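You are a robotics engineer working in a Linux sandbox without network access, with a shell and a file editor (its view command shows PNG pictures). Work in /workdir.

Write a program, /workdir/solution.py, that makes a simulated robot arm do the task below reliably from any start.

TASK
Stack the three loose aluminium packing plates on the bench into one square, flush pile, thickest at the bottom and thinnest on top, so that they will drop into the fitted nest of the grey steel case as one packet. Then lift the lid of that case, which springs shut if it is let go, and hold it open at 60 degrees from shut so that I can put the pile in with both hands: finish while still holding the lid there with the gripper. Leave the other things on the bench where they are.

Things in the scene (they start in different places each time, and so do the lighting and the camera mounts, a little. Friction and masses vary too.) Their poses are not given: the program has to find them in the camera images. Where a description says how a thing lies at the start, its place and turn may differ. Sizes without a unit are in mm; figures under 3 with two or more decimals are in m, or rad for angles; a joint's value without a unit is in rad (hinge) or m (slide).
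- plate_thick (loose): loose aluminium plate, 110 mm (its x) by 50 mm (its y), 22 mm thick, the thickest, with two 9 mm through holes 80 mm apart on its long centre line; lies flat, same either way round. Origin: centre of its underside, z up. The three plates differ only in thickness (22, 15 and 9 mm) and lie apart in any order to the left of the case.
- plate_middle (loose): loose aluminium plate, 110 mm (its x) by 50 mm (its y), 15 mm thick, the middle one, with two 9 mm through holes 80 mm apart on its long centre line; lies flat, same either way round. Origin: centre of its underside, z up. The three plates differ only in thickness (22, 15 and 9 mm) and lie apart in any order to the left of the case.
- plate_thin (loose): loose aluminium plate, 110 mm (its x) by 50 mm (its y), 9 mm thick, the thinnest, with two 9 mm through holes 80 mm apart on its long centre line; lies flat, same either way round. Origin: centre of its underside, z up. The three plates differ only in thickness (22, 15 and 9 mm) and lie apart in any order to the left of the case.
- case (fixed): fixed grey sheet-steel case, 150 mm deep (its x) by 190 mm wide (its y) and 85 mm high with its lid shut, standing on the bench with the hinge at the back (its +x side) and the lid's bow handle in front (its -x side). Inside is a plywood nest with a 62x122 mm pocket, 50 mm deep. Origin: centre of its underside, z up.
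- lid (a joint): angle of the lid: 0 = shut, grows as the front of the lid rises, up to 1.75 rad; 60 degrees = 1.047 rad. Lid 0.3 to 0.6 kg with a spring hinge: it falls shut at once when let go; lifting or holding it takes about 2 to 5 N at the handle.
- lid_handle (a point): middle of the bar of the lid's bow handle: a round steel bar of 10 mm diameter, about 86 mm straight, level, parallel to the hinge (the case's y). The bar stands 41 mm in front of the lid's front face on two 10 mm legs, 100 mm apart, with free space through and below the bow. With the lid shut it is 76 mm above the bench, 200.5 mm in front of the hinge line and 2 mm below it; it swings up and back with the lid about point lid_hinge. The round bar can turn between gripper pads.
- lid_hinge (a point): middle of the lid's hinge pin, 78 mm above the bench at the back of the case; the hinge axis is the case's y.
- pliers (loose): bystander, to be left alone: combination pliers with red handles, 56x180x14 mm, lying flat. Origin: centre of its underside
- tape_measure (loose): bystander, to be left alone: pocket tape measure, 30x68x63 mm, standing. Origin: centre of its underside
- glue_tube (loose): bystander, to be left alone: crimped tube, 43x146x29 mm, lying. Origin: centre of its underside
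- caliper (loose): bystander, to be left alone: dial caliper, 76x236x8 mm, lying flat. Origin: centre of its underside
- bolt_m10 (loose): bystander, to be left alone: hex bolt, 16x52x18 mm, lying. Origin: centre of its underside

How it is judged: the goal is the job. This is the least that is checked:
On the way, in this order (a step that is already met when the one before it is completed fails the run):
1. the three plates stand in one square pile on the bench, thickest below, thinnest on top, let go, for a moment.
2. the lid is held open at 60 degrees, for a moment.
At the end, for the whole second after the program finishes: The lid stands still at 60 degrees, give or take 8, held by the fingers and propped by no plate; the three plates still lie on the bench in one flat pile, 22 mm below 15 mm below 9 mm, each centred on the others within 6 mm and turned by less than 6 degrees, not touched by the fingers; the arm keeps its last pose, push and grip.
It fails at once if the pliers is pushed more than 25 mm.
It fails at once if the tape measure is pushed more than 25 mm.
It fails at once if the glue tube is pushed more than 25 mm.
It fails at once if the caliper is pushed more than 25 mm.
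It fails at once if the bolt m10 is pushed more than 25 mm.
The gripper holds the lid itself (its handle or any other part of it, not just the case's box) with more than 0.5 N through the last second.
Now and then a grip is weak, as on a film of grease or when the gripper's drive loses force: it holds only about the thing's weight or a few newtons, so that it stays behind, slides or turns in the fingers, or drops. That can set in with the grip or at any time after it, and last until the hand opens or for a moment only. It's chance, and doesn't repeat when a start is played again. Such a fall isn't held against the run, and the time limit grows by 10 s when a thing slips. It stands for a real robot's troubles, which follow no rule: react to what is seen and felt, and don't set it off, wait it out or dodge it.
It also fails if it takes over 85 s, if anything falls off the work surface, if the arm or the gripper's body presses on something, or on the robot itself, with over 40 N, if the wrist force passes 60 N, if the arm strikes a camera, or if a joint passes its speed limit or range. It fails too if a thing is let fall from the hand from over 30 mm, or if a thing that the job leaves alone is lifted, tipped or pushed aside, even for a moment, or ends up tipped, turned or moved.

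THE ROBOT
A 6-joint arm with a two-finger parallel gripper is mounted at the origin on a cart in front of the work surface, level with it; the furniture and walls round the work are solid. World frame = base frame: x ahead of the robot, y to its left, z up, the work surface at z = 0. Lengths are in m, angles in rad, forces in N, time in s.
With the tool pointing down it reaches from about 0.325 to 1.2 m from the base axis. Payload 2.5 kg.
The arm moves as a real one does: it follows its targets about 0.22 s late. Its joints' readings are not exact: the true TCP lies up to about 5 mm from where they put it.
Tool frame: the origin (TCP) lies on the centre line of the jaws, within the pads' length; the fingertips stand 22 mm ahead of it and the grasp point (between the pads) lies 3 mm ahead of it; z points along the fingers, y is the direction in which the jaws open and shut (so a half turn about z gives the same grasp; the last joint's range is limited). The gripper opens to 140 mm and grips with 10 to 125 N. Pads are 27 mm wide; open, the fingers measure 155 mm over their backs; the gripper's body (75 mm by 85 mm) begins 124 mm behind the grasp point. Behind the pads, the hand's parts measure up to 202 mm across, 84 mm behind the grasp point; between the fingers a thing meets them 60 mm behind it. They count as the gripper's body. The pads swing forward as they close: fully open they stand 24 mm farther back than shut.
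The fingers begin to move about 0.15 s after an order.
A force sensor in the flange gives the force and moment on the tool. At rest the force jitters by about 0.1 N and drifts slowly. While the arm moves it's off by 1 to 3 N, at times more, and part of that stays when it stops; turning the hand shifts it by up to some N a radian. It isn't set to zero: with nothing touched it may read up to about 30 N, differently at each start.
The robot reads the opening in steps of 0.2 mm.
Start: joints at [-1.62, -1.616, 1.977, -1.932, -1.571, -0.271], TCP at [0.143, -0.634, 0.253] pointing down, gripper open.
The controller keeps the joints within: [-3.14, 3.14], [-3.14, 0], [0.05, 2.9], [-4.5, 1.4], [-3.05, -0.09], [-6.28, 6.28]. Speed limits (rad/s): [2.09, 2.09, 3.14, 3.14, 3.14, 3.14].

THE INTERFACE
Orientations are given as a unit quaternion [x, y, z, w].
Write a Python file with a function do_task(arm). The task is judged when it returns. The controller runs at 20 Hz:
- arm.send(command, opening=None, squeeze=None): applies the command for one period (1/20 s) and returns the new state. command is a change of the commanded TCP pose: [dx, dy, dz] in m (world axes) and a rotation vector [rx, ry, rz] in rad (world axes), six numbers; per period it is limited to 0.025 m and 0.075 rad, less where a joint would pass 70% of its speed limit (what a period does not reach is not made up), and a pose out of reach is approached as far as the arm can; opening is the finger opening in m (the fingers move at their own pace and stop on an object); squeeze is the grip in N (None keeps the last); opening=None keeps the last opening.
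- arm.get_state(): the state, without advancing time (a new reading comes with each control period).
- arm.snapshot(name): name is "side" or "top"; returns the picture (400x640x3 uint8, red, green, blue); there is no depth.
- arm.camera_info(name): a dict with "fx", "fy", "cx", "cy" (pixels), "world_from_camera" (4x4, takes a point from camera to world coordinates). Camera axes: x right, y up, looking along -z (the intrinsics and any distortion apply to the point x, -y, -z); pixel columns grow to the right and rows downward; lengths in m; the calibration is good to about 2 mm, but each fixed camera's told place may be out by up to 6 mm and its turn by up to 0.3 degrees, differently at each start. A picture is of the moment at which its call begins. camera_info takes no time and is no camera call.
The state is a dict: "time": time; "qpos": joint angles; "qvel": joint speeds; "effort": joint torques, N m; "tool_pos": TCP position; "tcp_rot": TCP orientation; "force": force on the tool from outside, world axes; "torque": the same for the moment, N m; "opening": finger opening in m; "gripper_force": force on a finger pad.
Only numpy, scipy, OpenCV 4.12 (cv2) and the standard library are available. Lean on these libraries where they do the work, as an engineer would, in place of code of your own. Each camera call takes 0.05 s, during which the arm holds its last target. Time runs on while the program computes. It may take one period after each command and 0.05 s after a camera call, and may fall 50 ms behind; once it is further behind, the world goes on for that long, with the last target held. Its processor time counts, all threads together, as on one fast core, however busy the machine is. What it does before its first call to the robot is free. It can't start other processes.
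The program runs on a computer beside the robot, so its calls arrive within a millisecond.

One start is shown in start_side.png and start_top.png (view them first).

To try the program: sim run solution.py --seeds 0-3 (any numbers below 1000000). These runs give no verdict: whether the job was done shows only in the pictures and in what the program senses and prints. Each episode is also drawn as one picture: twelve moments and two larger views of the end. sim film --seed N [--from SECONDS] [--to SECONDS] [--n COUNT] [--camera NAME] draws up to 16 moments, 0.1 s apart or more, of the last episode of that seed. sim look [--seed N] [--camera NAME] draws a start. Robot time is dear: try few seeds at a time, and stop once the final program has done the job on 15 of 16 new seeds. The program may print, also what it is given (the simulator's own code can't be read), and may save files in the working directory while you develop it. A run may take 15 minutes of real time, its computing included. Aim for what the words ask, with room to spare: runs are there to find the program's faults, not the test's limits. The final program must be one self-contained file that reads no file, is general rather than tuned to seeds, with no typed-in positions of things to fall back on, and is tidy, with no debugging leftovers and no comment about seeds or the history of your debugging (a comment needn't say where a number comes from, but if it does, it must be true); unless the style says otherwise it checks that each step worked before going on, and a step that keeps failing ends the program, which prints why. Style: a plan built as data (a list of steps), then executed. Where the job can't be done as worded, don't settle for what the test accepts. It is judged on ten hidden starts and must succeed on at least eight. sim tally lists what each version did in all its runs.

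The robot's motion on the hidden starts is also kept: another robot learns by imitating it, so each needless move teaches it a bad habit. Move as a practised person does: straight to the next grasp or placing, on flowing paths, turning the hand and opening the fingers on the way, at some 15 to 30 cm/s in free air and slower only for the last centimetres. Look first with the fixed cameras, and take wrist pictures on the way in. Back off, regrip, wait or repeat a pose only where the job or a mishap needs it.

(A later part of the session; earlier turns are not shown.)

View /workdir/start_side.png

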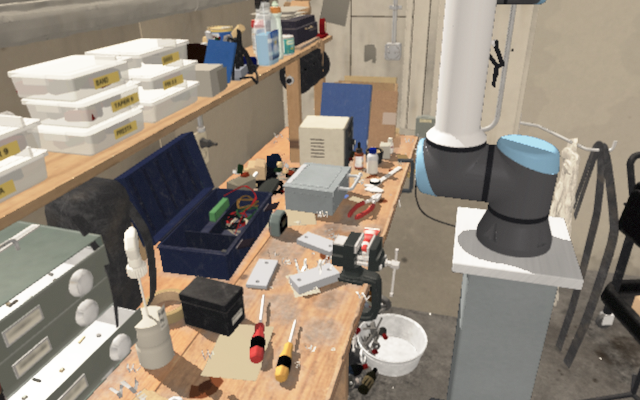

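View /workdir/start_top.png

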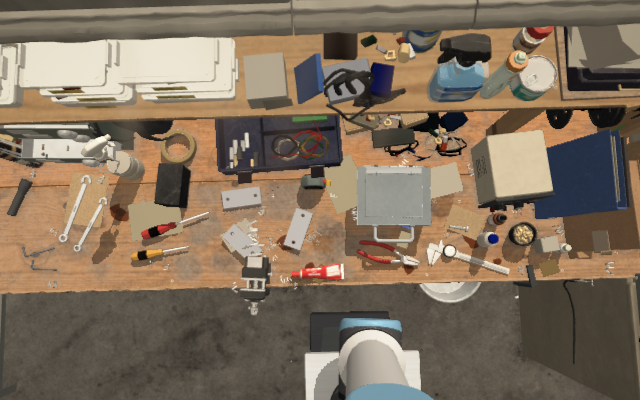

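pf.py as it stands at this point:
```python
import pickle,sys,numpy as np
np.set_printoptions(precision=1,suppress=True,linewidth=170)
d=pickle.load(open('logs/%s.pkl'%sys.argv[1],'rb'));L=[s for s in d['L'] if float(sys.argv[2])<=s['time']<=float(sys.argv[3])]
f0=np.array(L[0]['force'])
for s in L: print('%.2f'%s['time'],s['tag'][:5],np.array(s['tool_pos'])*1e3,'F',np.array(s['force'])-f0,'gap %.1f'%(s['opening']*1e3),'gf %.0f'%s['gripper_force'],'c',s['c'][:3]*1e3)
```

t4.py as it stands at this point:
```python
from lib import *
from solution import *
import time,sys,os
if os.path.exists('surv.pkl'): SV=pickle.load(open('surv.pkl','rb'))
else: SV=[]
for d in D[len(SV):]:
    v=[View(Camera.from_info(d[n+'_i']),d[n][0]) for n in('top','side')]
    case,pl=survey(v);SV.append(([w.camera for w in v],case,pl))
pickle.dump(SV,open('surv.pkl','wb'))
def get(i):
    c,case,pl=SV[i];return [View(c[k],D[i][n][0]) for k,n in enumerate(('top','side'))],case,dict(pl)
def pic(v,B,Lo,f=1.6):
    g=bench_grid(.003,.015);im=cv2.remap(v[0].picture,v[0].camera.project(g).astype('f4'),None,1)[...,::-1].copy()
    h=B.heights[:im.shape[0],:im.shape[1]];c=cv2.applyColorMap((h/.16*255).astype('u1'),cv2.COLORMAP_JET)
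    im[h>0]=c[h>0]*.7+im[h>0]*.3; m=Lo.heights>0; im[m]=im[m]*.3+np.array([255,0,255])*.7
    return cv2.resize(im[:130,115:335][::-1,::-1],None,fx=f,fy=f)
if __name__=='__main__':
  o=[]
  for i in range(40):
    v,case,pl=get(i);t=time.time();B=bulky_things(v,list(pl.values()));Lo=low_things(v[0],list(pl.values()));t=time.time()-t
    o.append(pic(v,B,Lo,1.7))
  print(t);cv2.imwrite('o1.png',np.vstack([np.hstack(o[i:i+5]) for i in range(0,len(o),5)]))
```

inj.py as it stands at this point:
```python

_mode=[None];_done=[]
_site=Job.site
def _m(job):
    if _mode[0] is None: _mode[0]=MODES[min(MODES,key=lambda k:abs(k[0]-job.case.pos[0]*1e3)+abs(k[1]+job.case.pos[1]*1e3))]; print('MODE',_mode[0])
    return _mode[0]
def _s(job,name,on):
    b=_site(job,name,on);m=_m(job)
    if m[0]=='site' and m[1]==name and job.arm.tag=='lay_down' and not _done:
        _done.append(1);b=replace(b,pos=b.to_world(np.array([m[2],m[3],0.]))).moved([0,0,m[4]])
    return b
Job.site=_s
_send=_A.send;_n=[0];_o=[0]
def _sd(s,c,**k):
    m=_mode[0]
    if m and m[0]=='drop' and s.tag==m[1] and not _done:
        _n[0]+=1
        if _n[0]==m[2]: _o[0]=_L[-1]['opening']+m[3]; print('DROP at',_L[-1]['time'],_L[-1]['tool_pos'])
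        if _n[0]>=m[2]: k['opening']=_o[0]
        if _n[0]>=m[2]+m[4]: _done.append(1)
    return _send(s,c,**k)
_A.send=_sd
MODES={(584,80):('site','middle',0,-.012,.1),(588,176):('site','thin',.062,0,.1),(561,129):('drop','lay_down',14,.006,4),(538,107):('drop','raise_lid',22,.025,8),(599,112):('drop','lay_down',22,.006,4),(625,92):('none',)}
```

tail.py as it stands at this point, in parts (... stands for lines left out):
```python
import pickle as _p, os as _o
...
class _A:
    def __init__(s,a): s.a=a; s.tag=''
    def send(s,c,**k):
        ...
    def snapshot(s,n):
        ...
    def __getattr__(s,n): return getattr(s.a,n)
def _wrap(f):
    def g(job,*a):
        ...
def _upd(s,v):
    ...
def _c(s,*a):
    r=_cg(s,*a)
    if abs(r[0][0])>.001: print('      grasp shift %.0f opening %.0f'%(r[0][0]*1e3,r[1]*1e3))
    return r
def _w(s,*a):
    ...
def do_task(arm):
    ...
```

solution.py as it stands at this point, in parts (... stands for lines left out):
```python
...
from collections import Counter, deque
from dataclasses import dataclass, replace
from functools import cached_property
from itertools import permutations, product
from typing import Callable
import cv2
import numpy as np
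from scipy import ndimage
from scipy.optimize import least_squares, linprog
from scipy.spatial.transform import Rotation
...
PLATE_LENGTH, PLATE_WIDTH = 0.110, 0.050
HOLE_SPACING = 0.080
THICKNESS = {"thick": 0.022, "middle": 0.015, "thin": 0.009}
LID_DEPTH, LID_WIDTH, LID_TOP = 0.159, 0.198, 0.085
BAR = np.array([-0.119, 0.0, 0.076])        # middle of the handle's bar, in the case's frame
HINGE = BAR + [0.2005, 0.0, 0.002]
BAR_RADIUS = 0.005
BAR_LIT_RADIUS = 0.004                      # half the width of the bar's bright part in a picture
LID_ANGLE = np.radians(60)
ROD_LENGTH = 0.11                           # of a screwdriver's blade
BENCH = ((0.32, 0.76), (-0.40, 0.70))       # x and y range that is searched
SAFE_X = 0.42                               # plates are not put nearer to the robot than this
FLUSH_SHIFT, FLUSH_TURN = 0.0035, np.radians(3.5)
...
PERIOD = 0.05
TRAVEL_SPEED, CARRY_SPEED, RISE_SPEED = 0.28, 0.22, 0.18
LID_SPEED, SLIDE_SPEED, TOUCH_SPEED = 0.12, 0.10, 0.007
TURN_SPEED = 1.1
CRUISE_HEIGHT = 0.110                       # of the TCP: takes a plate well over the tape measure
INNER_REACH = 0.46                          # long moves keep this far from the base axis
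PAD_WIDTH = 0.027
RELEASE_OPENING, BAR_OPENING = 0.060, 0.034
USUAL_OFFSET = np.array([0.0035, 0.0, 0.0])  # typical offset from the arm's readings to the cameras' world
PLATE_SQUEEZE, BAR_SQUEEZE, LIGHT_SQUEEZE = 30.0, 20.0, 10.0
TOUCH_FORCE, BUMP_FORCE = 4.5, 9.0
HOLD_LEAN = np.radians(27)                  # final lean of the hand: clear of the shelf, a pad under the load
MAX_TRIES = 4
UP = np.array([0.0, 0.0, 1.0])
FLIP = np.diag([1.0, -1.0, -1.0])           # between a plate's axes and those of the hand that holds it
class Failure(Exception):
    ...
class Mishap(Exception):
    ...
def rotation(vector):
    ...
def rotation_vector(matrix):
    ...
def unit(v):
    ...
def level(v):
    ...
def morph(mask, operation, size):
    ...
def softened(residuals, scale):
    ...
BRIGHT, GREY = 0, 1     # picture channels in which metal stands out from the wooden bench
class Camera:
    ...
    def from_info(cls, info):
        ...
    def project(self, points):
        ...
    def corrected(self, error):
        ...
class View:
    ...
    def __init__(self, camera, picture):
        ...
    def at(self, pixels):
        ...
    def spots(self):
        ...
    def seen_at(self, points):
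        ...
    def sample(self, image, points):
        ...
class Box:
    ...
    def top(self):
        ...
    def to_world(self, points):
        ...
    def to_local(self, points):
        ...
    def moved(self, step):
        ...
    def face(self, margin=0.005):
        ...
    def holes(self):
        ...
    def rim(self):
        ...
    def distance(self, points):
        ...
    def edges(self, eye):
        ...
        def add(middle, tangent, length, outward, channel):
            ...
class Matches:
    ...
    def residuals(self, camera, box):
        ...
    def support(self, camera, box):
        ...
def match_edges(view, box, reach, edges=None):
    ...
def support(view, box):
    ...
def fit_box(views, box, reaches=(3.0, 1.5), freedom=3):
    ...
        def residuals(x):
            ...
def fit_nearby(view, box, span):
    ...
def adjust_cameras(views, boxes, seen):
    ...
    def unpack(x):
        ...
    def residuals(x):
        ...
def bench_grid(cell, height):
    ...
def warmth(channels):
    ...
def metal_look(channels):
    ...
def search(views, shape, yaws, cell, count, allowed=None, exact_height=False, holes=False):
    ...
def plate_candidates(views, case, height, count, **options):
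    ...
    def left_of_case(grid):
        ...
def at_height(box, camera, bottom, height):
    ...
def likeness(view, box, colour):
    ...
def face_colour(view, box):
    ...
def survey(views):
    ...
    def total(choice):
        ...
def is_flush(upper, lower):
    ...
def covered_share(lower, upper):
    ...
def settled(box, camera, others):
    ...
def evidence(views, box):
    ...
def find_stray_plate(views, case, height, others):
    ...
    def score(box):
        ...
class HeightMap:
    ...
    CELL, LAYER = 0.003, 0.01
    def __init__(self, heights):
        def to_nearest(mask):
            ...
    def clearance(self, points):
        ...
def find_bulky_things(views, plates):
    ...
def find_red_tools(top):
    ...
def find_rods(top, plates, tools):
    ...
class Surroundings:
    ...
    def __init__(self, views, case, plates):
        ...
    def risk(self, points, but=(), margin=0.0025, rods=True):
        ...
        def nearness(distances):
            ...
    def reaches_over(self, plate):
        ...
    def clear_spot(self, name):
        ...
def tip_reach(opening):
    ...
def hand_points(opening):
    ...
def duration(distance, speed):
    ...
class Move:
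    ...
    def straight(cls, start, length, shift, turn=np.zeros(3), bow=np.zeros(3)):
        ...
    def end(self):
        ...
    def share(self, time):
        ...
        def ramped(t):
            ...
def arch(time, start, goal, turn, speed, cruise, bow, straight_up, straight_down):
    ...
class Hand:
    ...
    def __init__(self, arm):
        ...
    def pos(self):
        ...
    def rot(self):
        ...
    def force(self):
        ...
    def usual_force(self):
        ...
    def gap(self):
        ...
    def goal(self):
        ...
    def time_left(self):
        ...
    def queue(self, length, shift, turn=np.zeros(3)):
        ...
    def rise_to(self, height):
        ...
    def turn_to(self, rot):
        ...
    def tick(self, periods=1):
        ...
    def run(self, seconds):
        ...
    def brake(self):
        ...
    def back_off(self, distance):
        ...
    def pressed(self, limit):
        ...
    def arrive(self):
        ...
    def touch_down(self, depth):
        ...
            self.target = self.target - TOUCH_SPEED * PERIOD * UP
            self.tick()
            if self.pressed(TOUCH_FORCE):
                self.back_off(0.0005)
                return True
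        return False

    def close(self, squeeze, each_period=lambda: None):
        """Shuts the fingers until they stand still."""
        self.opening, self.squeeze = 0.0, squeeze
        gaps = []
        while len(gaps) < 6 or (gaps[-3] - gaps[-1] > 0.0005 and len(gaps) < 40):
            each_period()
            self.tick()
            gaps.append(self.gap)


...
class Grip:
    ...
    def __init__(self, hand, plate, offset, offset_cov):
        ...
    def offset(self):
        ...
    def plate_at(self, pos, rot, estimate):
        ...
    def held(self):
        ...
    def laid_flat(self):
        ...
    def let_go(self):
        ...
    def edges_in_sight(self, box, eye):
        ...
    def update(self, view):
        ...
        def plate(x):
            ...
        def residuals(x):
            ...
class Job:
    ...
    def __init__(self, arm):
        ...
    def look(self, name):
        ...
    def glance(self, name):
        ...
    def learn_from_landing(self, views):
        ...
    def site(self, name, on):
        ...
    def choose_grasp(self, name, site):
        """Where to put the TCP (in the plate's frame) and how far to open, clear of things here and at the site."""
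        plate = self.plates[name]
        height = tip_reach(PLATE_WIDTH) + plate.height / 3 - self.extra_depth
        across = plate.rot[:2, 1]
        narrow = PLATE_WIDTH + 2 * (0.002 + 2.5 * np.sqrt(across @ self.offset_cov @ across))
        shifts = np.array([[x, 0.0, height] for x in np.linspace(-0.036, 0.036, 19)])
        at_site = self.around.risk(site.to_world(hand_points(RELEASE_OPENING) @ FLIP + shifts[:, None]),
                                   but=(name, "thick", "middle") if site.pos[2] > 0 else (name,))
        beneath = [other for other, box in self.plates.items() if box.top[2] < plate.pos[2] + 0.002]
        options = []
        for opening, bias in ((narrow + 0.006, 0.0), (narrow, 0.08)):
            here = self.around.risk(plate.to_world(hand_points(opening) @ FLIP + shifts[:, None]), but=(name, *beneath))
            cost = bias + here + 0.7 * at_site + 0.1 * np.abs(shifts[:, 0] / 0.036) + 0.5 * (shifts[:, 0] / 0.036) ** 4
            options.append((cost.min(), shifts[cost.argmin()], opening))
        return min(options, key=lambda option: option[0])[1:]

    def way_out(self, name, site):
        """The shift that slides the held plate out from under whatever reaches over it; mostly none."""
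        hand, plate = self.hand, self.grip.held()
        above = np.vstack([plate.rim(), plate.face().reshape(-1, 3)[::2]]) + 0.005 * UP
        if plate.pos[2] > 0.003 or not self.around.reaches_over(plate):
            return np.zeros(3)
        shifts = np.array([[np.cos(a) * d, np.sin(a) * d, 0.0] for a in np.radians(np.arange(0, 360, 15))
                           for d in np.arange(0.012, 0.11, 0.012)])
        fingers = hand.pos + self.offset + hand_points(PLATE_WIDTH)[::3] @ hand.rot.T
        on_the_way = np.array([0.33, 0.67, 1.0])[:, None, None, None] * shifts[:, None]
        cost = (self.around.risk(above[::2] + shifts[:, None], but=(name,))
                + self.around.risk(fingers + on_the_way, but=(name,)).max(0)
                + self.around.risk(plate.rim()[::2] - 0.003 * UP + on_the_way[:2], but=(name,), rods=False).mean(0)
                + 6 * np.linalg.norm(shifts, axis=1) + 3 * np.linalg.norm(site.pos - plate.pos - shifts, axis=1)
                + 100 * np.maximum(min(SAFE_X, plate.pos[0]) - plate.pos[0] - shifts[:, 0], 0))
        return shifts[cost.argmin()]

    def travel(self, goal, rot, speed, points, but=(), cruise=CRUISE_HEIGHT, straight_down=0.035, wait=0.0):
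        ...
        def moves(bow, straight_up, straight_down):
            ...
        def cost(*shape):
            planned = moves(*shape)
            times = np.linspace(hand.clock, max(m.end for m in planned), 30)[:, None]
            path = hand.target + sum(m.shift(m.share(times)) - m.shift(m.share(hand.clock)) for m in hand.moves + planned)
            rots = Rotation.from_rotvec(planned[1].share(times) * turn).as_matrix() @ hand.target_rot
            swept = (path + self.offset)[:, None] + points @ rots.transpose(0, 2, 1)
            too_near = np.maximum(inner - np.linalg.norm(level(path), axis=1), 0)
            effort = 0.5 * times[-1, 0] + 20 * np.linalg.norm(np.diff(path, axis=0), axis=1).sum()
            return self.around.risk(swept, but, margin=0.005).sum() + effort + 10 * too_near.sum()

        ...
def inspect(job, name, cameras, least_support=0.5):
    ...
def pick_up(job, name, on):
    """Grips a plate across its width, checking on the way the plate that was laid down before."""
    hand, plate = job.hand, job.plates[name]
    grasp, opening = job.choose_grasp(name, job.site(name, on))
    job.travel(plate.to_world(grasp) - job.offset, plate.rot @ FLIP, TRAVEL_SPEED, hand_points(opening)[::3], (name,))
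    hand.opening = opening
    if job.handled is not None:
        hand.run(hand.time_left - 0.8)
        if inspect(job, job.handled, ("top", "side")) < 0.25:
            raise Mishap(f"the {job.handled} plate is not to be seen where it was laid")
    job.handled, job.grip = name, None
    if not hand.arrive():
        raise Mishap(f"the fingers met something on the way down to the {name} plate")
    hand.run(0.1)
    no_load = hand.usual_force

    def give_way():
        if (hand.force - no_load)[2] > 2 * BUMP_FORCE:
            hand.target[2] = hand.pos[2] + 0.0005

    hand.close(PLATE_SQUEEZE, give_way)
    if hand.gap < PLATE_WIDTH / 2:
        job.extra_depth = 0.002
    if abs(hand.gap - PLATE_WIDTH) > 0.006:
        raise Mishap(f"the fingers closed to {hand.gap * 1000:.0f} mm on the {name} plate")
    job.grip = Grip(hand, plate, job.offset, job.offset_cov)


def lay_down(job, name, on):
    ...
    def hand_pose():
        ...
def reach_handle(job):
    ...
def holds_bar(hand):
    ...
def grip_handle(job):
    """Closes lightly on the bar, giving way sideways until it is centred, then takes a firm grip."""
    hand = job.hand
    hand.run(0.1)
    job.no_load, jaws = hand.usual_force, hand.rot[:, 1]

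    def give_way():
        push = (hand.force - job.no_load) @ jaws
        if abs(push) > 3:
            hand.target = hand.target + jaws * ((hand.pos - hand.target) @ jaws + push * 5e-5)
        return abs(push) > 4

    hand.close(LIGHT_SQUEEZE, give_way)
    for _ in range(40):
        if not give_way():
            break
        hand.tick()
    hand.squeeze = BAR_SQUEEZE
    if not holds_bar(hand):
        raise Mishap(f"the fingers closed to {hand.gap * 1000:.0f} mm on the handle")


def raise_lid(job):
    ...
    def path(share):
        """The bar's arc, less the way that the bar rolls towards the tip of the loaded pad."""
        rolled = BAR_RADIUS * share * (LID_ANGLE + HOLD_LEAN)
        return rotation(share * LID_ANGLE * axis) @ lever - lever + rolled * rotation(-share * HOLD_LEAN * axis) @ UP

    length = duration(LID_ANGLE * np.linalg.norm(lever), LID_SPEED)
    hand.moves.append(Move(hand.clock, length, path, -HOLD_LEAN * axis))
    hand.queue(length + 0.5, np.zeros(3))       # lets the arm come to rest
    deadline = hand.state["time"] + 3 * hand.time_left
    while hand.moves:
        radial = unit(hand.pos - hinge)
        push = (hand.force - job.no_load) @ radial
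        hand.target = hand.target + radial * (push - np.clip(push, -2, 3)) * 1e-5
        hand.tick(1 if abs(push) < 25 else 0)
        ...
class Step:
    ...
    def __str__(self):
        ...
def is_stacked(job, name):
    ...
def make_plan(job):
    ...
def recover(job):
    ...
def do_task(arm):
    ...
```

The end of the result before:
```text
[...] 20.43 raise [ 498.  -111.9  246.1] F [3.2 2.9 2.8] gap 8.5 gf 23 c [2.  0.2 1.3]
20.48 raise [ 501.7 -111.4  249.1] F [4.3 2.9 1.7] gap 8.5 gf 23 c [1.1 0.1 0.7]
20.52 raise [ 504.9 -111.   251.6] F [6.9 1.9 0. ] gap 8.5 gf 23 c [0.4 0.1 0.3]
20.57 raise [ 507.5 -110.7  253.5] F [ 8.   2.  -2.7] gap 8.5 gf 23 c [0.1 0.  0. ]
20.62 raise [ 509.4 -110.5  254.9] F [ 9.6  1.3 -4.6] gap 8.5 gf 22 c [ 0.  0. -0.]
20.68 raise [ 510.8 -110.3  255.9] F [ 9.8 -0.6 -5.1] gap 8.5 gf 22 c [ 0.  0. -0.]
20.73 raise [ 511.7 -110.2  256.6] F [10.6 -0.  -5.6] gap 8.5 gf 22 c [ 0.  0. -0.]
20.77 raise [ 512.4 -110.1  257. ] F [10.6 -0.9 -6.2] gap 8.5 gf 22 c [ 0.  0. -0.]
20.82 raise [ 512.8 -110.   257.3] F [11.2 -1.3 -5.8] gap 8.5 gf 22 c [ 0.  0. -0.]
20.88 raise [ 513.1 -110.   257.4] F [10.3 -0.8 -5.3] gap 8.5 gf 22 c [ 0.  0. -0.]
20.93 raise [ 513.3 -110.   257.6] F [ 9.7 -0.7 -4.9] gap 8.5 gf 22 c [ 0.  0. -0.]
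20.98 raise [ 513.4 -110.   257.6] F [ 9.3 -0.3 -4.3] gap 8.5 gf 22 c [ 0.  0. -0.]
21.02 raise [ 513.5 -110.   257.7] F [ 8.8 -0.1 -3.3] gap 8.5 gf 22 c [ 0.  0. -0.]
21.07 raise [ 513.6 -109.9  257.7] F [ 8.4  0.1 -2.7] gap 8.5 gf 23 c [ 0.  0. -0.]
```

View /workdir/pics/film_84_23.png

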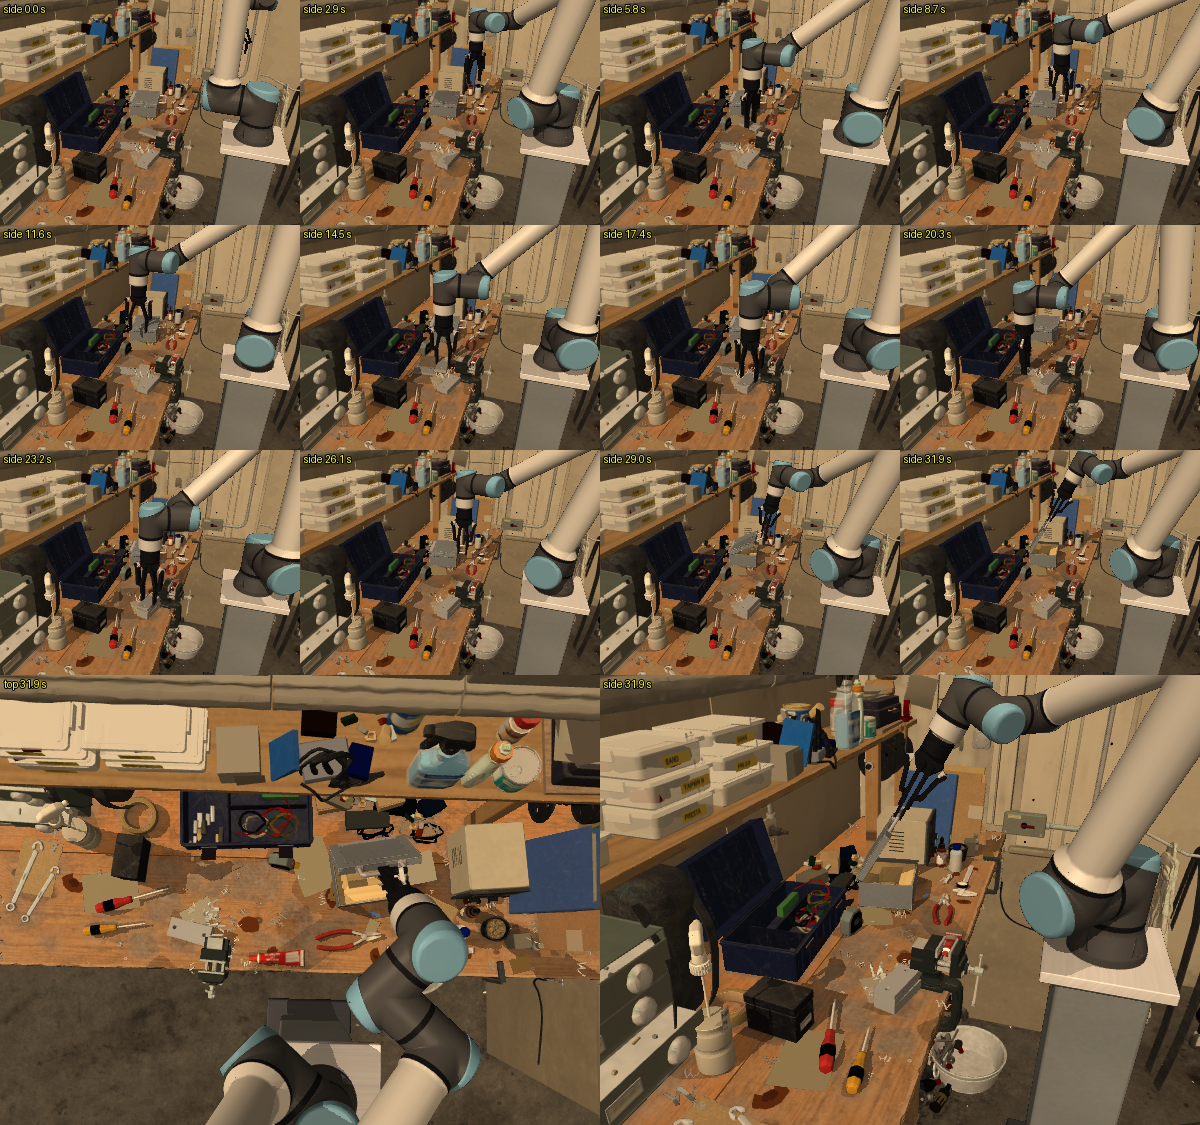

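```bash
cd /workdir && python3 - <<'E'
s=open('solution.py').read()
s=s.replace('''    def close(self, squeeze, each_period=lambda: None):
        """Shuts the fingers until they stand still."""
        self.opening, self.squeeze = 0.0, squeeze
''','''    def close(self, each_period):
        """Shuts the fingers lightly until they stand still."""
        self.opening, self.squeeze = 0.0, LIGHT_SQUEEZE
''')
s=s.replace('''    hand.close(PLATE_SQUEEZE, give_way)
''','''    hand.close(give_way)
    hand.squeeze = PLATE_SQUEEZE
''')
s=s.replace("hand.close(LIGHT_SQUEEZE, give_way)","hand.close(give_way)")
s=s.replace("abs(push) < 25 else 0","abs(push) < 18 else 0")
open('solution.py','w').write(s)
s=open('inj.py').read()
s=s.replace("('drop','raise_lid',22,.025,8)","('drop','raise_lid',9,.008,7)").replace("(561,129):('drop','lay_down',14,.006,4)","(561,129):('drop','lay_down',38,.006,4)")
open('inj.py','w').write(s)
E
cat solution.py tail.py inj.py > dbg.py; sim run dbg.py --seeds 20,23,25,26
```

```text
seed 20: ran (33.55 s, 1.55 s of it while the program computed)
  peaks (forces smoothed over 0.04 s; joint_speed as a share of its limit): {'wrist_N': 14.13, 'joint_speed': 0.33}
  printed:
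    MODE ('site', 'thin', 0.062, 0, 0.1)
      0.9-  6.4 pick_up middle thick Fmax 8 gap 49.4
      6.4-  9.6 lay_down middle thick Fmax 10 gap 60.0 off [ 5.2 -1.7] err [ 0.  0. 22.]
      9.6- 12.0 pick_up thin middle Fmax 7 gap 49.3
     12.0- 15.5 lay_down thin middle Fmax 12 gap 60.0 off [ 5.3 -2.3] err [61.8  0.1 37. ]
    lay_down(thin, middle): the thin plate is not flush on the pile
     15.5- 18.9 recover Fmax 3 gap 60.0
     18.9- 23.4 pick_up thin middle Fmax 4 gap 49.3
     23.4- 26.1 lay_down thin middle Fmax 14 gap 60.0 off [ 5.1 -1.4] err [-0.3  0.1 37. ]
     26.1- 29.0 reach_handle Fmax 4 gap 34.0
     29.0- 29.5 grip_handle Fmax 4 gap 9.2
     29.5- 32.1 raise_lid Fmax 14 gap 8.6
    The plates are stacked and the lid is held open.
    final thin vs thick [-3.3  0.3 37. ] 0.63; final thin vs thick [-2.7  3.4 37. ] 0.37; middle [-0.6  0.2 22. ] q3max 2.44
    log 588_176
seed 23: ran (23.13 s, 1.78 s of it while the program computed)
  peaks (forces smoothed over 0.04 s; joint_speed as a share of its limit): {'wrist_N': 37.56, 'joint_speed': 0.48}
  printed:
    MODE ('drop', 'lay_down', 22, 0.006, 4)
      1.1-  5.7 pick_up middle thick Fmax 9 gap 49.4
    DROP at 6.85 [0.5 0.2 0.1]
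      5.7-  7.4 lay_down middle thick Fmax 11 gap 32.0 off [3.5 0. ] err [-196.   -94.2    2.1]
    lay_down(middle, thick): the middle plate slipped from the fingers
      7.4- 10.0 recover Fmax 4 gap 60.0
     10.0- 14.4 pick_up middle thick Fmax 24 gap 56.6
    pick_up(middle, thick): the fingers closed to 57 mm on the middle plate
     14.4- 15.3 recover Fmax 12 gap 60.0
     15.3- 16.8 pick_up middle thick Fmax 24 gap 57.0
    pick_up(middle, thick): the fingers closed to 57 mm on the middle plate
     16.8- 17.8 recover Fmax 12 gap 60.0
     17.8- 19.3 pick_up middle thick Fmax 25 gap 56.8
    pick_up(middle, thick): the fingers closed to 57 mm on the middle plate
     19.3- 20.2 recover Fmax 12 gap 60.0
     20.2- 21.7 pick_up middle thick Fmax 24 gap 56.6
    pick_up(middle, thick): the fingers closed to 57 mm on the middle plate
    Stopped: 'pick_up(middle, thick)' failed 4 times.
    final thin vs thick [ -44.8 -142.8   -0. ] 0.58; final thin vs thick [ -42.  -151.6   -0. ] 0.51; middle [-66.3 -68.1  -0. ] q3max 2.46
    log 599_112
seed 25: ran (29.37 s, 1.52 s of it while the program computed)
  peaks (forces smoothed over 0.04 s; joint_speed as a share of its limit): {'wrist_N': 19.26, 'joint_speed': 0.45}
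  printed:
    MODE ('drop', 'lay_down', 38, 0.006, 4)
      1.0-  6.4 pick_up middle thick Fmax 6 gap 49.4
    DROP at 8.4583 [0.5 0.2 0.1]
      6.4-  9.6 lay_down middle thick Fmax 21 gap 60.0 off [2.5 1.8] err [-0.3 -0.2 22. ]
      9.6- 12.0 pick_up thin middle Fmax 11 gap 49.3
     12.0- 12.5 lay_down thin middle Fmax 15 gap 0.2 off [1.8 1.8] err [-131.2   45.7    2.1]
    lay_down(thin, middle): the thin plate slipped from the fingers
     12.5- 15.1 recover Fmax 3 gap 60.0
     15.1- 18.1 pick_up thin middle Fmax 12 gap 49.3
     18.1- 22.2 lay_down thin middle Fmax 16 gap 60.0 off [0.4 1. ] err [-0.7 -0.5 37. ]
     22.2- 24.7 reach_handle Fmax 3 gap 34.0
     24.7- 25.3 grip_handle Fmax 9 gap 9.4
     25.3- 28.0 raise_lid Fmax 13 gap 8.6
    The plates are stacked and the lid is held open.
    final thin vs thick [-1.2  0.5 37. ] 0.96; final thin vs thick [-1.1 -0.5 37. ] 0.93; middle [-0.6  0.3 22. ] q3max 2.60
    log 561_129
seed 26: ran (25.85 s, 0.8 s of it while the program computed)
  peaks (forces smoothed over 0.04 s; joint_speed as a share of its limit): {'wrist_N': 20.01, 'joint_speed': 0.32}
  printed:
    MODE ('drop', 'raise_lid', 9, 0.008, 7)
      0.9-  5.8 pick_up middle thick Fmax 8 gap 49.4
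      5.8-  9.7 lay_down middle thick Fmax 15 gap 60.0 off [ 2.6 -1.2] err [ 0.8 -0.3 22. ]
      9.7- 11.5 pick_up thin middle Fmax 7 gap 49.4
     11.5- 14.4 lay_down thin middle Fmax 11 gap 60.0 off [1.8 0.8] err [ 1.8  0.3 37. ]
     14.4- 17.4 reach_handle Fmax 3 gap 34.0
     17.4- 18.2 grip_handle Fmax 20 gap 9.6
    DROP at 18.65 [ 0.4 -0.1  0.1]
     18.2- 19.3 raise_lid Fmax 6 gap 0.2
    raise_lid(): the handle slipped from the fingers
     19.3- 19.6 recover Fmax 2 gap 34.0
     19.6- 21.1 reach_handle Fmax 3 gap 34.0
     21.1- 21.8 grip_handle Fmax 20 gap 9.6
     21.8- 24.4 raise_lid Fmax 13 gap 8.5
    The plates are stacked and the lid is held open.
    final thin vs thick [ 0.8  0.1 37. ] 0.96; final thin vs thick [ 1.6  0.4 37. ] 0.89; middle [ 0.6 -0.3 22. ] q3max 2.52
    log 538_107
seed 20 drawn, picture: /workdir/pics/film_88_20.png
seed 23 drawn, picture: /workdir/pics/film_88_23.png
seed 25 drawn, picture: /workdir/pics/film_88_25.png
seed 26 drawn, picture: /workdir/pics/film_88_26.png
4 run
```

```bash
cd /workdir && cat > zv.py <<'E'
import pickle,sys,numpy as np,cv2
from solution import *
np.set_printoptions(precision=1,suppress=True,linewidth=170)
o=[]
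for a in sys.argv[1:]:
    n,t,nm=a.split(',');t=float(t)
    d=pickle.load(open('logs/%s.pkl'%n,'rb'));pl={k:Box(**v) for k,v in d['plates'].items()}
    for k,b in pl.items(): print(k,b.pos*1e3,'tilt %.1f'%np.degrees(np.arccos(min(b.rot[2,2],1))))
    for c in('top','side'):
        w=View(Camera(**d['cams'][c]),min((p for p in d['P'] if p[0]==c),key=lambda p:abs(p[1]['time']-t))[2])
        k=np.rint(w.camera.project(pl[nm].pos)).astype(int)-[45,40]
        im=cv2.resize(w.picture[k[1]:k[1]+80,k[0]:k[0]+90,::-1],None,fx=7,fy=7,interpolation=cv2.INTER_CUBIC)
        for b,col in zip(pl.values(),((255,0,0),(0,255,0),(0,0,255))):
          for q in w.camera.project(b.rim()): cv2.circle(im,tuple(((q-k+.5)*7).astype(int).tolist()),1,col,1)
        o.append(im)
cv2.imwrite('s.png',np.vstack([np.hstack(o[::2]),np.hstack(o[1::2])]))
E
python3 zv.py 599_112,10,middle 588_176,40,thin; python3 pf.py 599_112 13.9 14.6
```

View /workdir/s.png

```text
thick [437.3 353.    0. ] tilt 0.0
middle [490.4 274.1   0. ] tilt 0.0
thin [571.4 283.1  -0. ] tilt 0.0
thick [495.9 381.7   0. ] tilt 0.0
middle [495.9 381.1  22. ] tilt 0.0
thin [496.7 378.5  37. ] tilt 0.0
13.93 pick_ [484.4 274.8  32.3] F [0. 0. 0.] gap 74.1 gf 0 c [ 0.  0. -0.]
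13.98 pick_ [484.4 274.8  29.8] F [0.8 0.4 0.4] gap 74.1 gf 0 c [0. 0. 0.]
14.03 pick_ [484.3 274.8  28.1] F [0.4 0.2 0.5] gap 74.1 gf 0 c [0. 0. 0.]
14.08 pick_ [484.3 274.8  26.9] F [ 0.4  1.  -0.1] gap 74.1 gf 0 c [0. 0. 0.]
14.13 pick_ [484.4 274.8  26.2] F [0.3 0.8 0.4] gap 74.1 gf 0 c [0. 0. 0.]
14.18 pick_ [484.4 274.8  25.7] F [0.1 0.7 0.7] gap 74.1 gf 0 c [0. 0. 0.]
14.23 pick_ [484.7 274.9  25.6] F [ 9.7  0.5 22.8] gap 64.3 gf 10 c [0. 0. 0.]
14.28 pick_ [486.4 275.2  26.6] F [ 0.4  0.5 20.6] gap 56.8 gf 14 c [0.  0.  1.2]
14.33 pick_ [486.4 275.2  26.7] F [ 0.8  0.1 19. ] gap 56.6 gf 13 c [0. 0. 1.]
14.38 pick_ [486.2 275.2  26.8] F [ 3.3  1.3 11.6] gap 56.6 gf 10 c [0. 0. 0.]
14.43 recov [486.7 275.4  27.7] F [ 3.4  1.3 11.1] gap 48.3 gf 34 c [0. 0. 0.]
14.48 recov [486.4 275.3  27.7] F [ 3.2  1.1 12.3] gap 48.3 gf 34 c [0. 0. 0.]
14.53 recov [486.1 275.2  27.8] F [ 2.9  0.9 10.5] gap 48.3 gf 34 c [0. 0. 0.]
14.58 recov [485.2 275.   27.3] F [ 0.2  0.8 -0.1] gap 57.9 gf 0 c [0. 0. 0.]
```

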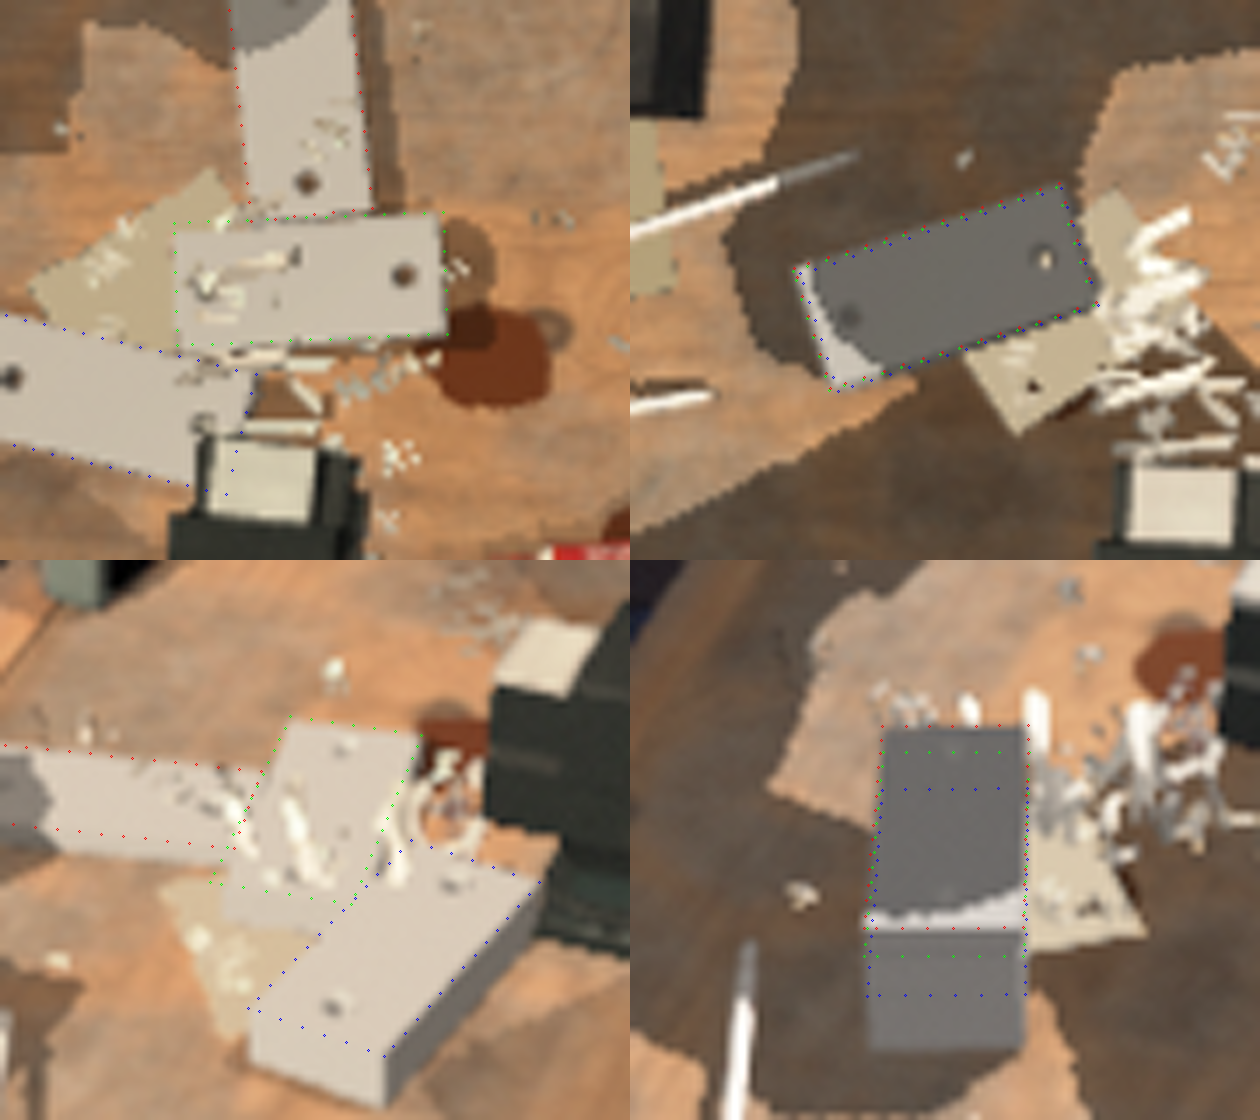

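```bash
cd /workdir && python3 - <<'E'
s=open('solution.py').read()
s=s.replace('''    def close(self, each_period):
        """Shuts the fingers lightly until they stand still."""
        self.opening, self.squeeze = 0.0, LIGHT_SQUEEZE
''','''    def close(self, squeeze, each_period):
        """Shuts the fingers until they stand still."""
        self.opening, self.squeeze = 0.0, squeeze
''')
s=s.replace('''    hand.close(give_way)
    hand.squeeze = PLATE_SQUEEZE
''','''    hand.close(LIGHT_SQUEEZE, give_way)
    if hand.gap > PLATE_WIDTH + 0.002:
        hand.close(PLATE_SQUEEZE, give_way)
    hand.squeeze = PLATE_SQUEEZE
''')
s=s.replace("hand.close(give_way)","hand.close(LIGHT_SQUEEZE, give_way)")
a=s.index("        plate = self.plates[name]\n        height = tip_reach");b=s.index("    def way_out")
s=s[:a]+'''        plate = self.plates[name]
        across = plate.rot[:2, 1]
        narrow = PLATE_WIDTH + 2 * (0.002 + 2.5 * np.sqrt(across @ self.offset_cov @ across))
        tip_heights = plate.height / 3, plate.height - 0.004
        shift, tip = np.array(list(product(np.linspace(-0.036, 0.036, 19), tip_heights))).T
        grasps = np.c_[shift, np.zeros_like(shift), tip + tip_reach(PLATE_WIDTH) - self.extra_depth]
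        awkward = 0.1 * np.abs(shift / 0.036) + 0.5 * (shift / 0.036) ** 4 + 1.5 * (tip > tip_heights[0])
        at_site = self.around.risk(site.to_world(hand_points(RELEASE_OPENING) @ FLIP + grasps[:, None]),
                                   but=(name, "thick", "middle") if site.pos[2] > 0 else (name,))
        beneath = [other for other, box in self.plates.items() if box.top[2] < plate.pos[2] + 0.002]
        options = []
        for opening, bias in ((narrow + 0.006, 0.0), (narrow, 0.08)):
            here = self.around.risk(plate.to_world(hand_points(opening) @ FLIP + grasps[:, None]), but=(name, *beneath))
            cost = bias + awkward + here + 0.7 * at_site
            options.append((cost.min(), grasps[cost.argmin()], opening))
        return min(options, key=lambda option: option[0])[1:]

'''+s[b:]
open('solution.py','w').write(s)
s=open('tail.py').read()
s=s.replace("if abs(r[0][0])>.001: print('      grasp shift %.0f opening %.0f'%(r[0][0]*1e3,r[1]*1e3))","if abs(r[0][0])>.001 or r[0][2]-tip_reach(.05)>s.plates[a[0]].height/3+1e-4: print('      grasp shift %.0f tip %.1f opening %.0f'%(r[0][0]*1e3,(r[0][2]-tip_reach(.05))*1e3,r[1]*1e3))")
open('tail.py','w').write(s)
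E
cat > t11.py <<'E'
from t4 import *
for i in range(40):
    v,case,pl=get(i);j=Job.__new__(Job);j.case,j.plates=case,pl;j.around=Surroundings(v,case,pl);j.offset_cov=np.eye(2)*.0028**2;j.extra_depth=0
    o=[]
    for n,on in(('middle','thick'),('thin','middle')):
        g,op=j.choose_grasp(n,j.site(n,on));o.append('%s %.0f %.1f %.0f'%(n,g[0]*1e3,(g[2]-tip_reach(.05))*1e3,op*1e3))
    print(i,o,[str(s) for s in make_plan(j)][:1])
E
python3 t11.py; cat solution.py tail.py inj.py > dbg.py; sim run dbg.py --seeds 23,28
```

```text
0 ['middle 0 5.0 74', 'thin 0 3.0 74'] ['pick_up(middle, thick)']
1 ['middle -28 5.0 68', 'thin 0 3.0 74'] ['pick_up(middle, thick)']
2 ['middle 28 5.0 74', 'thin 0 3.0 74'] ['pick_up(middle, thick)']
3 ['middle -28 5.0 74', 'thin 0 3.0 74'] ['pick_up(middle, thick)']
4 ['middle 0 5.0 74', 'thin 0 3.0 74'] ['pick_up(middle, thick)']
5 ['middle 0 5.0 74', 'thin 0 3.0 74'] ['pick_up(middle, thick)']
6 ['middle 0 5.0 74', 'thin -12 3.0 74'] ['pick_up(middle, thick)']
7 ['middle 0 5.0 74', 'thin 0 3.0 74'] ['pick_up(middle, thick)']
8 ['middle 0 5.0 74', 'thin 0 3.0 74'] ['pick_up(middle, thick)']
9 ['middle 36 5.0 74', 'thin 20 3.0 74'] ['pick_up(middle, thick)']
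10 ['middle 28 5.0 74', 'thin 0 3.0 74'] ['pick_up(middle, thick)']
11 ['middle 0 5.0 74', 'thin 0 3.0 74'] ['pick_up(middle, thick)']
12 ['middle 0 5.0 74', 'thin 0 3.0 74'] ['pick_up(middle, thick)']
13 ['middle 0 5.0 74', 'thin 12 3.0 74'] ['pick_up(middle, thick)']
14 ['middle 0 5.0 68', 'thin 0 3.0 74'] ['pick_up(middle, thick)']
15 ['middle -28 5.0 68', 'thin -24 3.0 74'] ['pick_up(middle, thick)']
16 ['middle 0 5.0 74', 'thin -20 3.0 74'] ['pick_up(middle, thick)']
17 ['middle 0 5.0 74', 'thin -20 3.0 68'] ['pick_up(middle, thick)']
18 ['middle 16 5.0 68', 'thin 0 3.0 74'] ['pick_up(middle, thick)']
19 ['middle -16 5.0 74', 'thin 0 3.0 74'] ['pick_up(middle, thick)']
20 ['middle 0 5.0 74', 'thin 0 3.0 74'] ['pick_up(middle, thick)']
21 ['middle -24 5.0 74', 'thin -28 3.0 68'] ['pick_up(middle, thick)']
22 ['middle 12 5.0 74', 'thin -24 3.0 74'] ['pick_up(middle, thick)']
23 ['middle 0 5.0 74', 'thin 12 3.0 74'] ['pick_up(middle, thick)']
24 ['middle -8 5.0 68', 'thin 20 3.0 74'] ['pick_up(middle, thick)']
25 ['middle 0 5.0 74', 'thin 0 3.0 74'] ['pick_up(middle, thick)']
26 ['middle -12 5.0 74', 'thin 24 3.0 74'] ['pick_up(middle, thick)']
27 ['middle 0 5.0 74', 'thin 36 3.0 74'] ['pick_up(middle, thick)']
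28 ['middle 0 5.0 74', 'thin 0 3.0 74'] ['pick_up(thick, bench)']
29 ['middle 0 5.0 74', 'thin 0 3.0 74'] ['pick_up(middle, thick)']
30 ['middle -12 5.0 74', 'thin 0 3.0 74'] ['pick_up(middle, thick)']
31 ['middle 0 5.0 74', 'thin 0 3.0 74'] ['pick_up(middle, thick)']
32 ['middle 0 5.0 74', 'thin -8 3.0 74'] ['pick_up(middle, thick)']
33 ['middle 0 5.0 68', 'thin 0 3.0 74'] ['pick_up(middle, thick)']
34 ['middle 0 5.0 74', 'thin 20 3.0 74'] ['pick_up(middle, thick)']
35 ['middle 8 5.0 74', 'thin 0 3.0 74'] ['pick_up(middle, thick)']
36 ['middle 0 5.0 74', 'thin 0 3.0 74'] ['pick_up(middle, thick)']
37 ['middle 0 5.0 74', 'thin 8 3.0 74'] ['pick_up(middle, thick)']
38 ['middle -24 5.0 68', 'thin -16 3.0 74'] ['pick_up(middle, thick)']
39 ['middle 0 5.0 74', 'thin 0 3.0 74'] ['pick_up(middle, thick)']
seed 23: ran (32.12 s, 1.68 s of it while the program computed)
  peaks (forces smoothed over 0.04 s; joint_speed as a share of its limit): {'wrist_N': 19.13, 'joint_speed': 0.48}
  printed:
    MODE ('drop', 'lay_down', 22, 0.006, 4)
      0.9-  5.5 pick_up middle thick Fmax 9 gap 49.4
    DROP at 6.7 [0.5 0.2 0.1]
      5.5-  7.2 lay_down middle thick Fmax 11 gap 32.0 off [3.5 0. ] err [-196.   -94.2    2.1]
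    lay_down(middle, thick): the middle plate slipped from the fingers
      7.2-  9.8 recover Fmax 4 gap 60.0
          grasp shift 0 tip 11.0 opening 74
      9.8- 14.1 pick_up middle thick Fmax 7 gap 49.3
     14.1- 17.8 lay_down middle thick Fmax 9 gap 60.0 off [ 3.4 -0.4] err [ 0.  0. 22.]
     17.8- 20.2 pick_up thin middle Fmax 11 gap 49.3
          slide [-31.2  18.    0. ]
     20.2- 24.7 lay_down thin middle Fmax 15 gap 60.0 off [ 3.9 -1.9] err [ 0.  0. 37.]
     24.7- 27.4 reach_handle Fmax 4 gap 34.0
     27.4- 28.1 grip_handle Fmax 25 gap 9.6
     28.1- 30.7 raise_lid Fmax 15 gap 8.6
    The plates are stacked and the lid is held open.
    final thin vs thick [ 0.7 -0.5 37. ] 0.79; final thin vs thick [ 0.9 -0.2 37. ] 0.55; middle [ 0.  0. 22.] q3max 2.46
    log 599_112
seed 28: ran (30.62 s, 0.88 s of it while the program computed)
  peaks (forces smoothed over 0.04 s; joint_speed as a share of its limit): {'wrist_N': 18.45, 'joint_speed': 0.47}
  printed:
    MODE ('drop', 'raise_lid', 9, 0.008, 7)
      1.0-  6.2 pick_up thick bench Fmax 10 gap 49.4
          slide [33.9 33.9  0. ]
      6.2-  9.4 lay_down thick bench Fmax 13 gap 60.0 off [-0.4  6.6] err [0. 0. 0.]
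      9.4- 11.6 pick_up middle thick Fmax 12 gap 49.3
     11.6- 14.7 lay_down middle thick Fmax 13 gap 60.0 off [1.4 7.3] err [ 0.  0. 22.]
     14.7- 16.7 pick_up thin middle Fmax 9 gap 49.3
     16.7- 19.9 lay_down thin middle Fmax 14 gap 60.0 off [2. 7.] err [ 0. -0. 37.]
     19.9- 22.8 reach_handle Fmax 4 gap 34.0
     22.8- 23.3 grip_handle Fmax 6 gap 9.2
    DROP at 23.675 [ 0.4 -0.   0.1]
     23.3- 24.3 raise_lid Fmax 7 gap 0.2
    raise_lid(): the handle slipped from the fingers
     24.3- 24.7 recover Fmax 1 gap 34.0
     24.7- 26.1 reach_handle Fmax 2 gap 34.0
     26.1- 26.6 grip_handle Fmax 4 gap 9.2
     26.6- 29.2 raise_lid Fmax 18 gap 8.6
    The plates are stacked and the lid is held open.
    final thin vs thick [-0.4 -0.1 37. ] 0.96; final thin vs thick [ 0.6  0.5 37. ] 0.87; middle [ 0.1 -0.1 22. ] q3max 2.55
    log 532_10
seed 23 drawn, picture: /workdir/pics/film_90_23.png
seed 28 drawn, picture: /workdir/pics/film_90_28.png
2 run
```

```bash
cd /workdir && awk 'length>120{print FILENAME": "FNR": "length}' solution.py; python3 -m pyflakes solution.py 2>&1 | head; python3 - <<'E'
import ast,re
s=open('solution.py').read();t=ast.parse(s)
names=[n.name for n in ast.walk(t) if isinstance(n,(ast.FunctionDef,ast.ClassDef))]+[n.id for n in ast.walk(t) if isinstance(n,ast.Name) and isinstance(n.ctx,ast.Store)]+[a.name for n in ast.walk(t) if isinstance(n,(ast.Import,ast.ImportFrom)) for a in n.names]
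print({n for n in names if len(re.findall(r'\b'+n+r'\b',s))<2})
E
sim tally | tail -30
```

```text
solution.py: 951: 122
{'__str__', 'numpy', 'do_task'}
versions 1-2: 40 runs
version 3, exp.py: 1 runs, on seeds 9; peak wrist force 61 N, highest fall 0 mm, largest shift of a thing to be left alone 1 mm
version 4, exp.py: 1 runs, on seeds 9; peak wrist force 60 N, highest fall 0 mm, largest shift of a thing to be left alone 1 mm
version 5, dbg.py: 2 runs, on seeds 8-9; peak wrist force 61 N, highest fall 0 mm, largest shift of a thing to be left alone 1 mm
version 6, dbg.py: 4 runs, on seeds 8-11; peak wrist force 41 N, highest fall 0 mm, largest shift of a thing to be left alone 1 mm
version 7, dbg.py: 8 runs, on seeds 0-7; peak wrist force 66 N, highest fall 2 mm, largest shift of a thing to be left alone 1 mm
version 8, exp.py: 1 runs, on seeds 3; peak wrist force 1 N, highest fall 0 mm, largest shift of a thing to be left alone 1 mm
version 9, dbg.py: 4 runs, on seeds 2-5; peak wrist force 15 N, highest fall 0 mm, largest shift of a thing to be left alone 1 mm
version 10, dbg.py: 12 runs, on seeds 15-26; peak wrist force 20 N, highest fall 0 mm, largest shift of a thing to be left alone 1 mm
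version 11, dbg.py: 6 runs, on seeds 17,19-20,23,25-26; peak wrist force 61 N, highest fall 839 mm, largest shift of a thing to be left alone 1 mm
version 12, dbg.py: 5 runs, on seeds 17,20,23,25-26; peak wrist force 47 N, highest fall 54 mm, largest shift of a thing to be left alone 1 mm
version 13, dbg.py: 4 runs, on seeds 20,23,25-26; peak wrist force 38 N, highest fall 46 mm, largest shift of a thing to be left alone 1 mm
version 14, dbg.py: 2 runs, on seeds 23,28; peak wrist force 19 N, highest fall 46 mm, largest shift of a thing to be left alone 1 mm
The program as it stands hasn't run.
```

```bash
cd /workdir && python3 - <<'E'
s=open('solution.py').read()
s=s.replace('''            path = hand.target + sum(m.shift(m.share(times)) - m.shift(m.share(hand.clock)) for m in hand.moves + planned)
''','''            path = hand.target + sum(move.shift(move.share(times)) - move.shift(move.share(hand.clock))
                                     for move in hand.moves + planned)
''')
open('solution.py','w').write(s)
E
cat > la.py <<'E'
import pickle,sys,numpy as np,cv2
from solution import *
o=[]
for n in sys.argv[1:]:
    d=pickle.load(open('logs/%s.pkl'%n,'rb'));case=Box(**d['case'])
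    c='side';w=View(Camera(**d['cams'][c]),[p for p in d['P'] if p[0]==c][-1][2])
    k=np.rint(w.camera.project(case.pos+[0,0,.15])).astype(int)-[55,65]
    im=cv2.resize(w.picture[k[1]:k[1]+120,k[0]:k[0]+110,::-1],None,fx=6,fy=6,interpolation=cv2.INTER_CUBIC)
    for a,col in((52,(255,0,0)),(60,(0,255,0)),(68,(0,0,255))):
        p=case.to_world((case.to_local(case.rim())-HINGE)@rotation([0,np.radians(a),0]).T+HINGE)
        for q in w.camera.project(p): cv2.circle(im,tuple(((q-k+.5)*6).astype(int).tolist()),1,col,1)
    o.append(im)
cv2.imwrite('s.png',np.hstack(o))
E
python3 la.py 532_10 599_112
python3 - <<'E'
import pickle,numpy as np,cv2
d=pickle.load(open('/workdir/logs/561_129.pkl','rb'));L=d['L'];t=np.array([s['time'] for s in L]);p=np.array([s['tool_pos'] for s in L])
v=np.linalg.norm(np.diff(p,axis=0),axis=1)/np.diff(t)
print(np.round(v[(t[1:]>14)&(t[1:]<28)]*100).astype(int))
E
```

View /workdir/s.png

```text
[25 26 26 27 27 27 27 27 28 28 28 28 28 28 27 25 22 18 14 11  7  5  1  0
  0  1  2  5  8 12 16 20 23 24 26 26 27 27 27 27 28 28 28 28 28 29 29 28
 27 25 22 19 17 16 15 14 12 11  8  6  5  3  2  1  1  1  0  0  0  1  0  0
  0  1  3  5 11 13 14 15 15 16 14 11  9  6  6  7  8  9 11 13 12 12 13 14
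 14 12 13 14 14 15 13 11 10  8  5  3  2  2  3  7  9  9 10 10  9  8  6  5
  3  2  2  1  1  1  1  1  1  1  0  0  0  1  0  0  0  0  1  2  3  5  8 12
 12 11 10 10 11 13 16 19 21 23 25 26 27 27 27 28 28 28 28 28 28 28 28 28
 28 28 27 26 24 21 17 13  9  6  4  4  6  7  9 11 12 12 12 10  9  7  5  3
  2  1  1  1  0  2  0  0  0  0  0  0  0  0  1  2  4  5  7  9 10 11 11 12
 12 12 12 12 12 12 12 12 12 12 12 12 12 12 12 12 12 12 12 12 12 12 12 12
 12 11 10  8  7  5  3  2  2  1  1  1  0  0  0]
```

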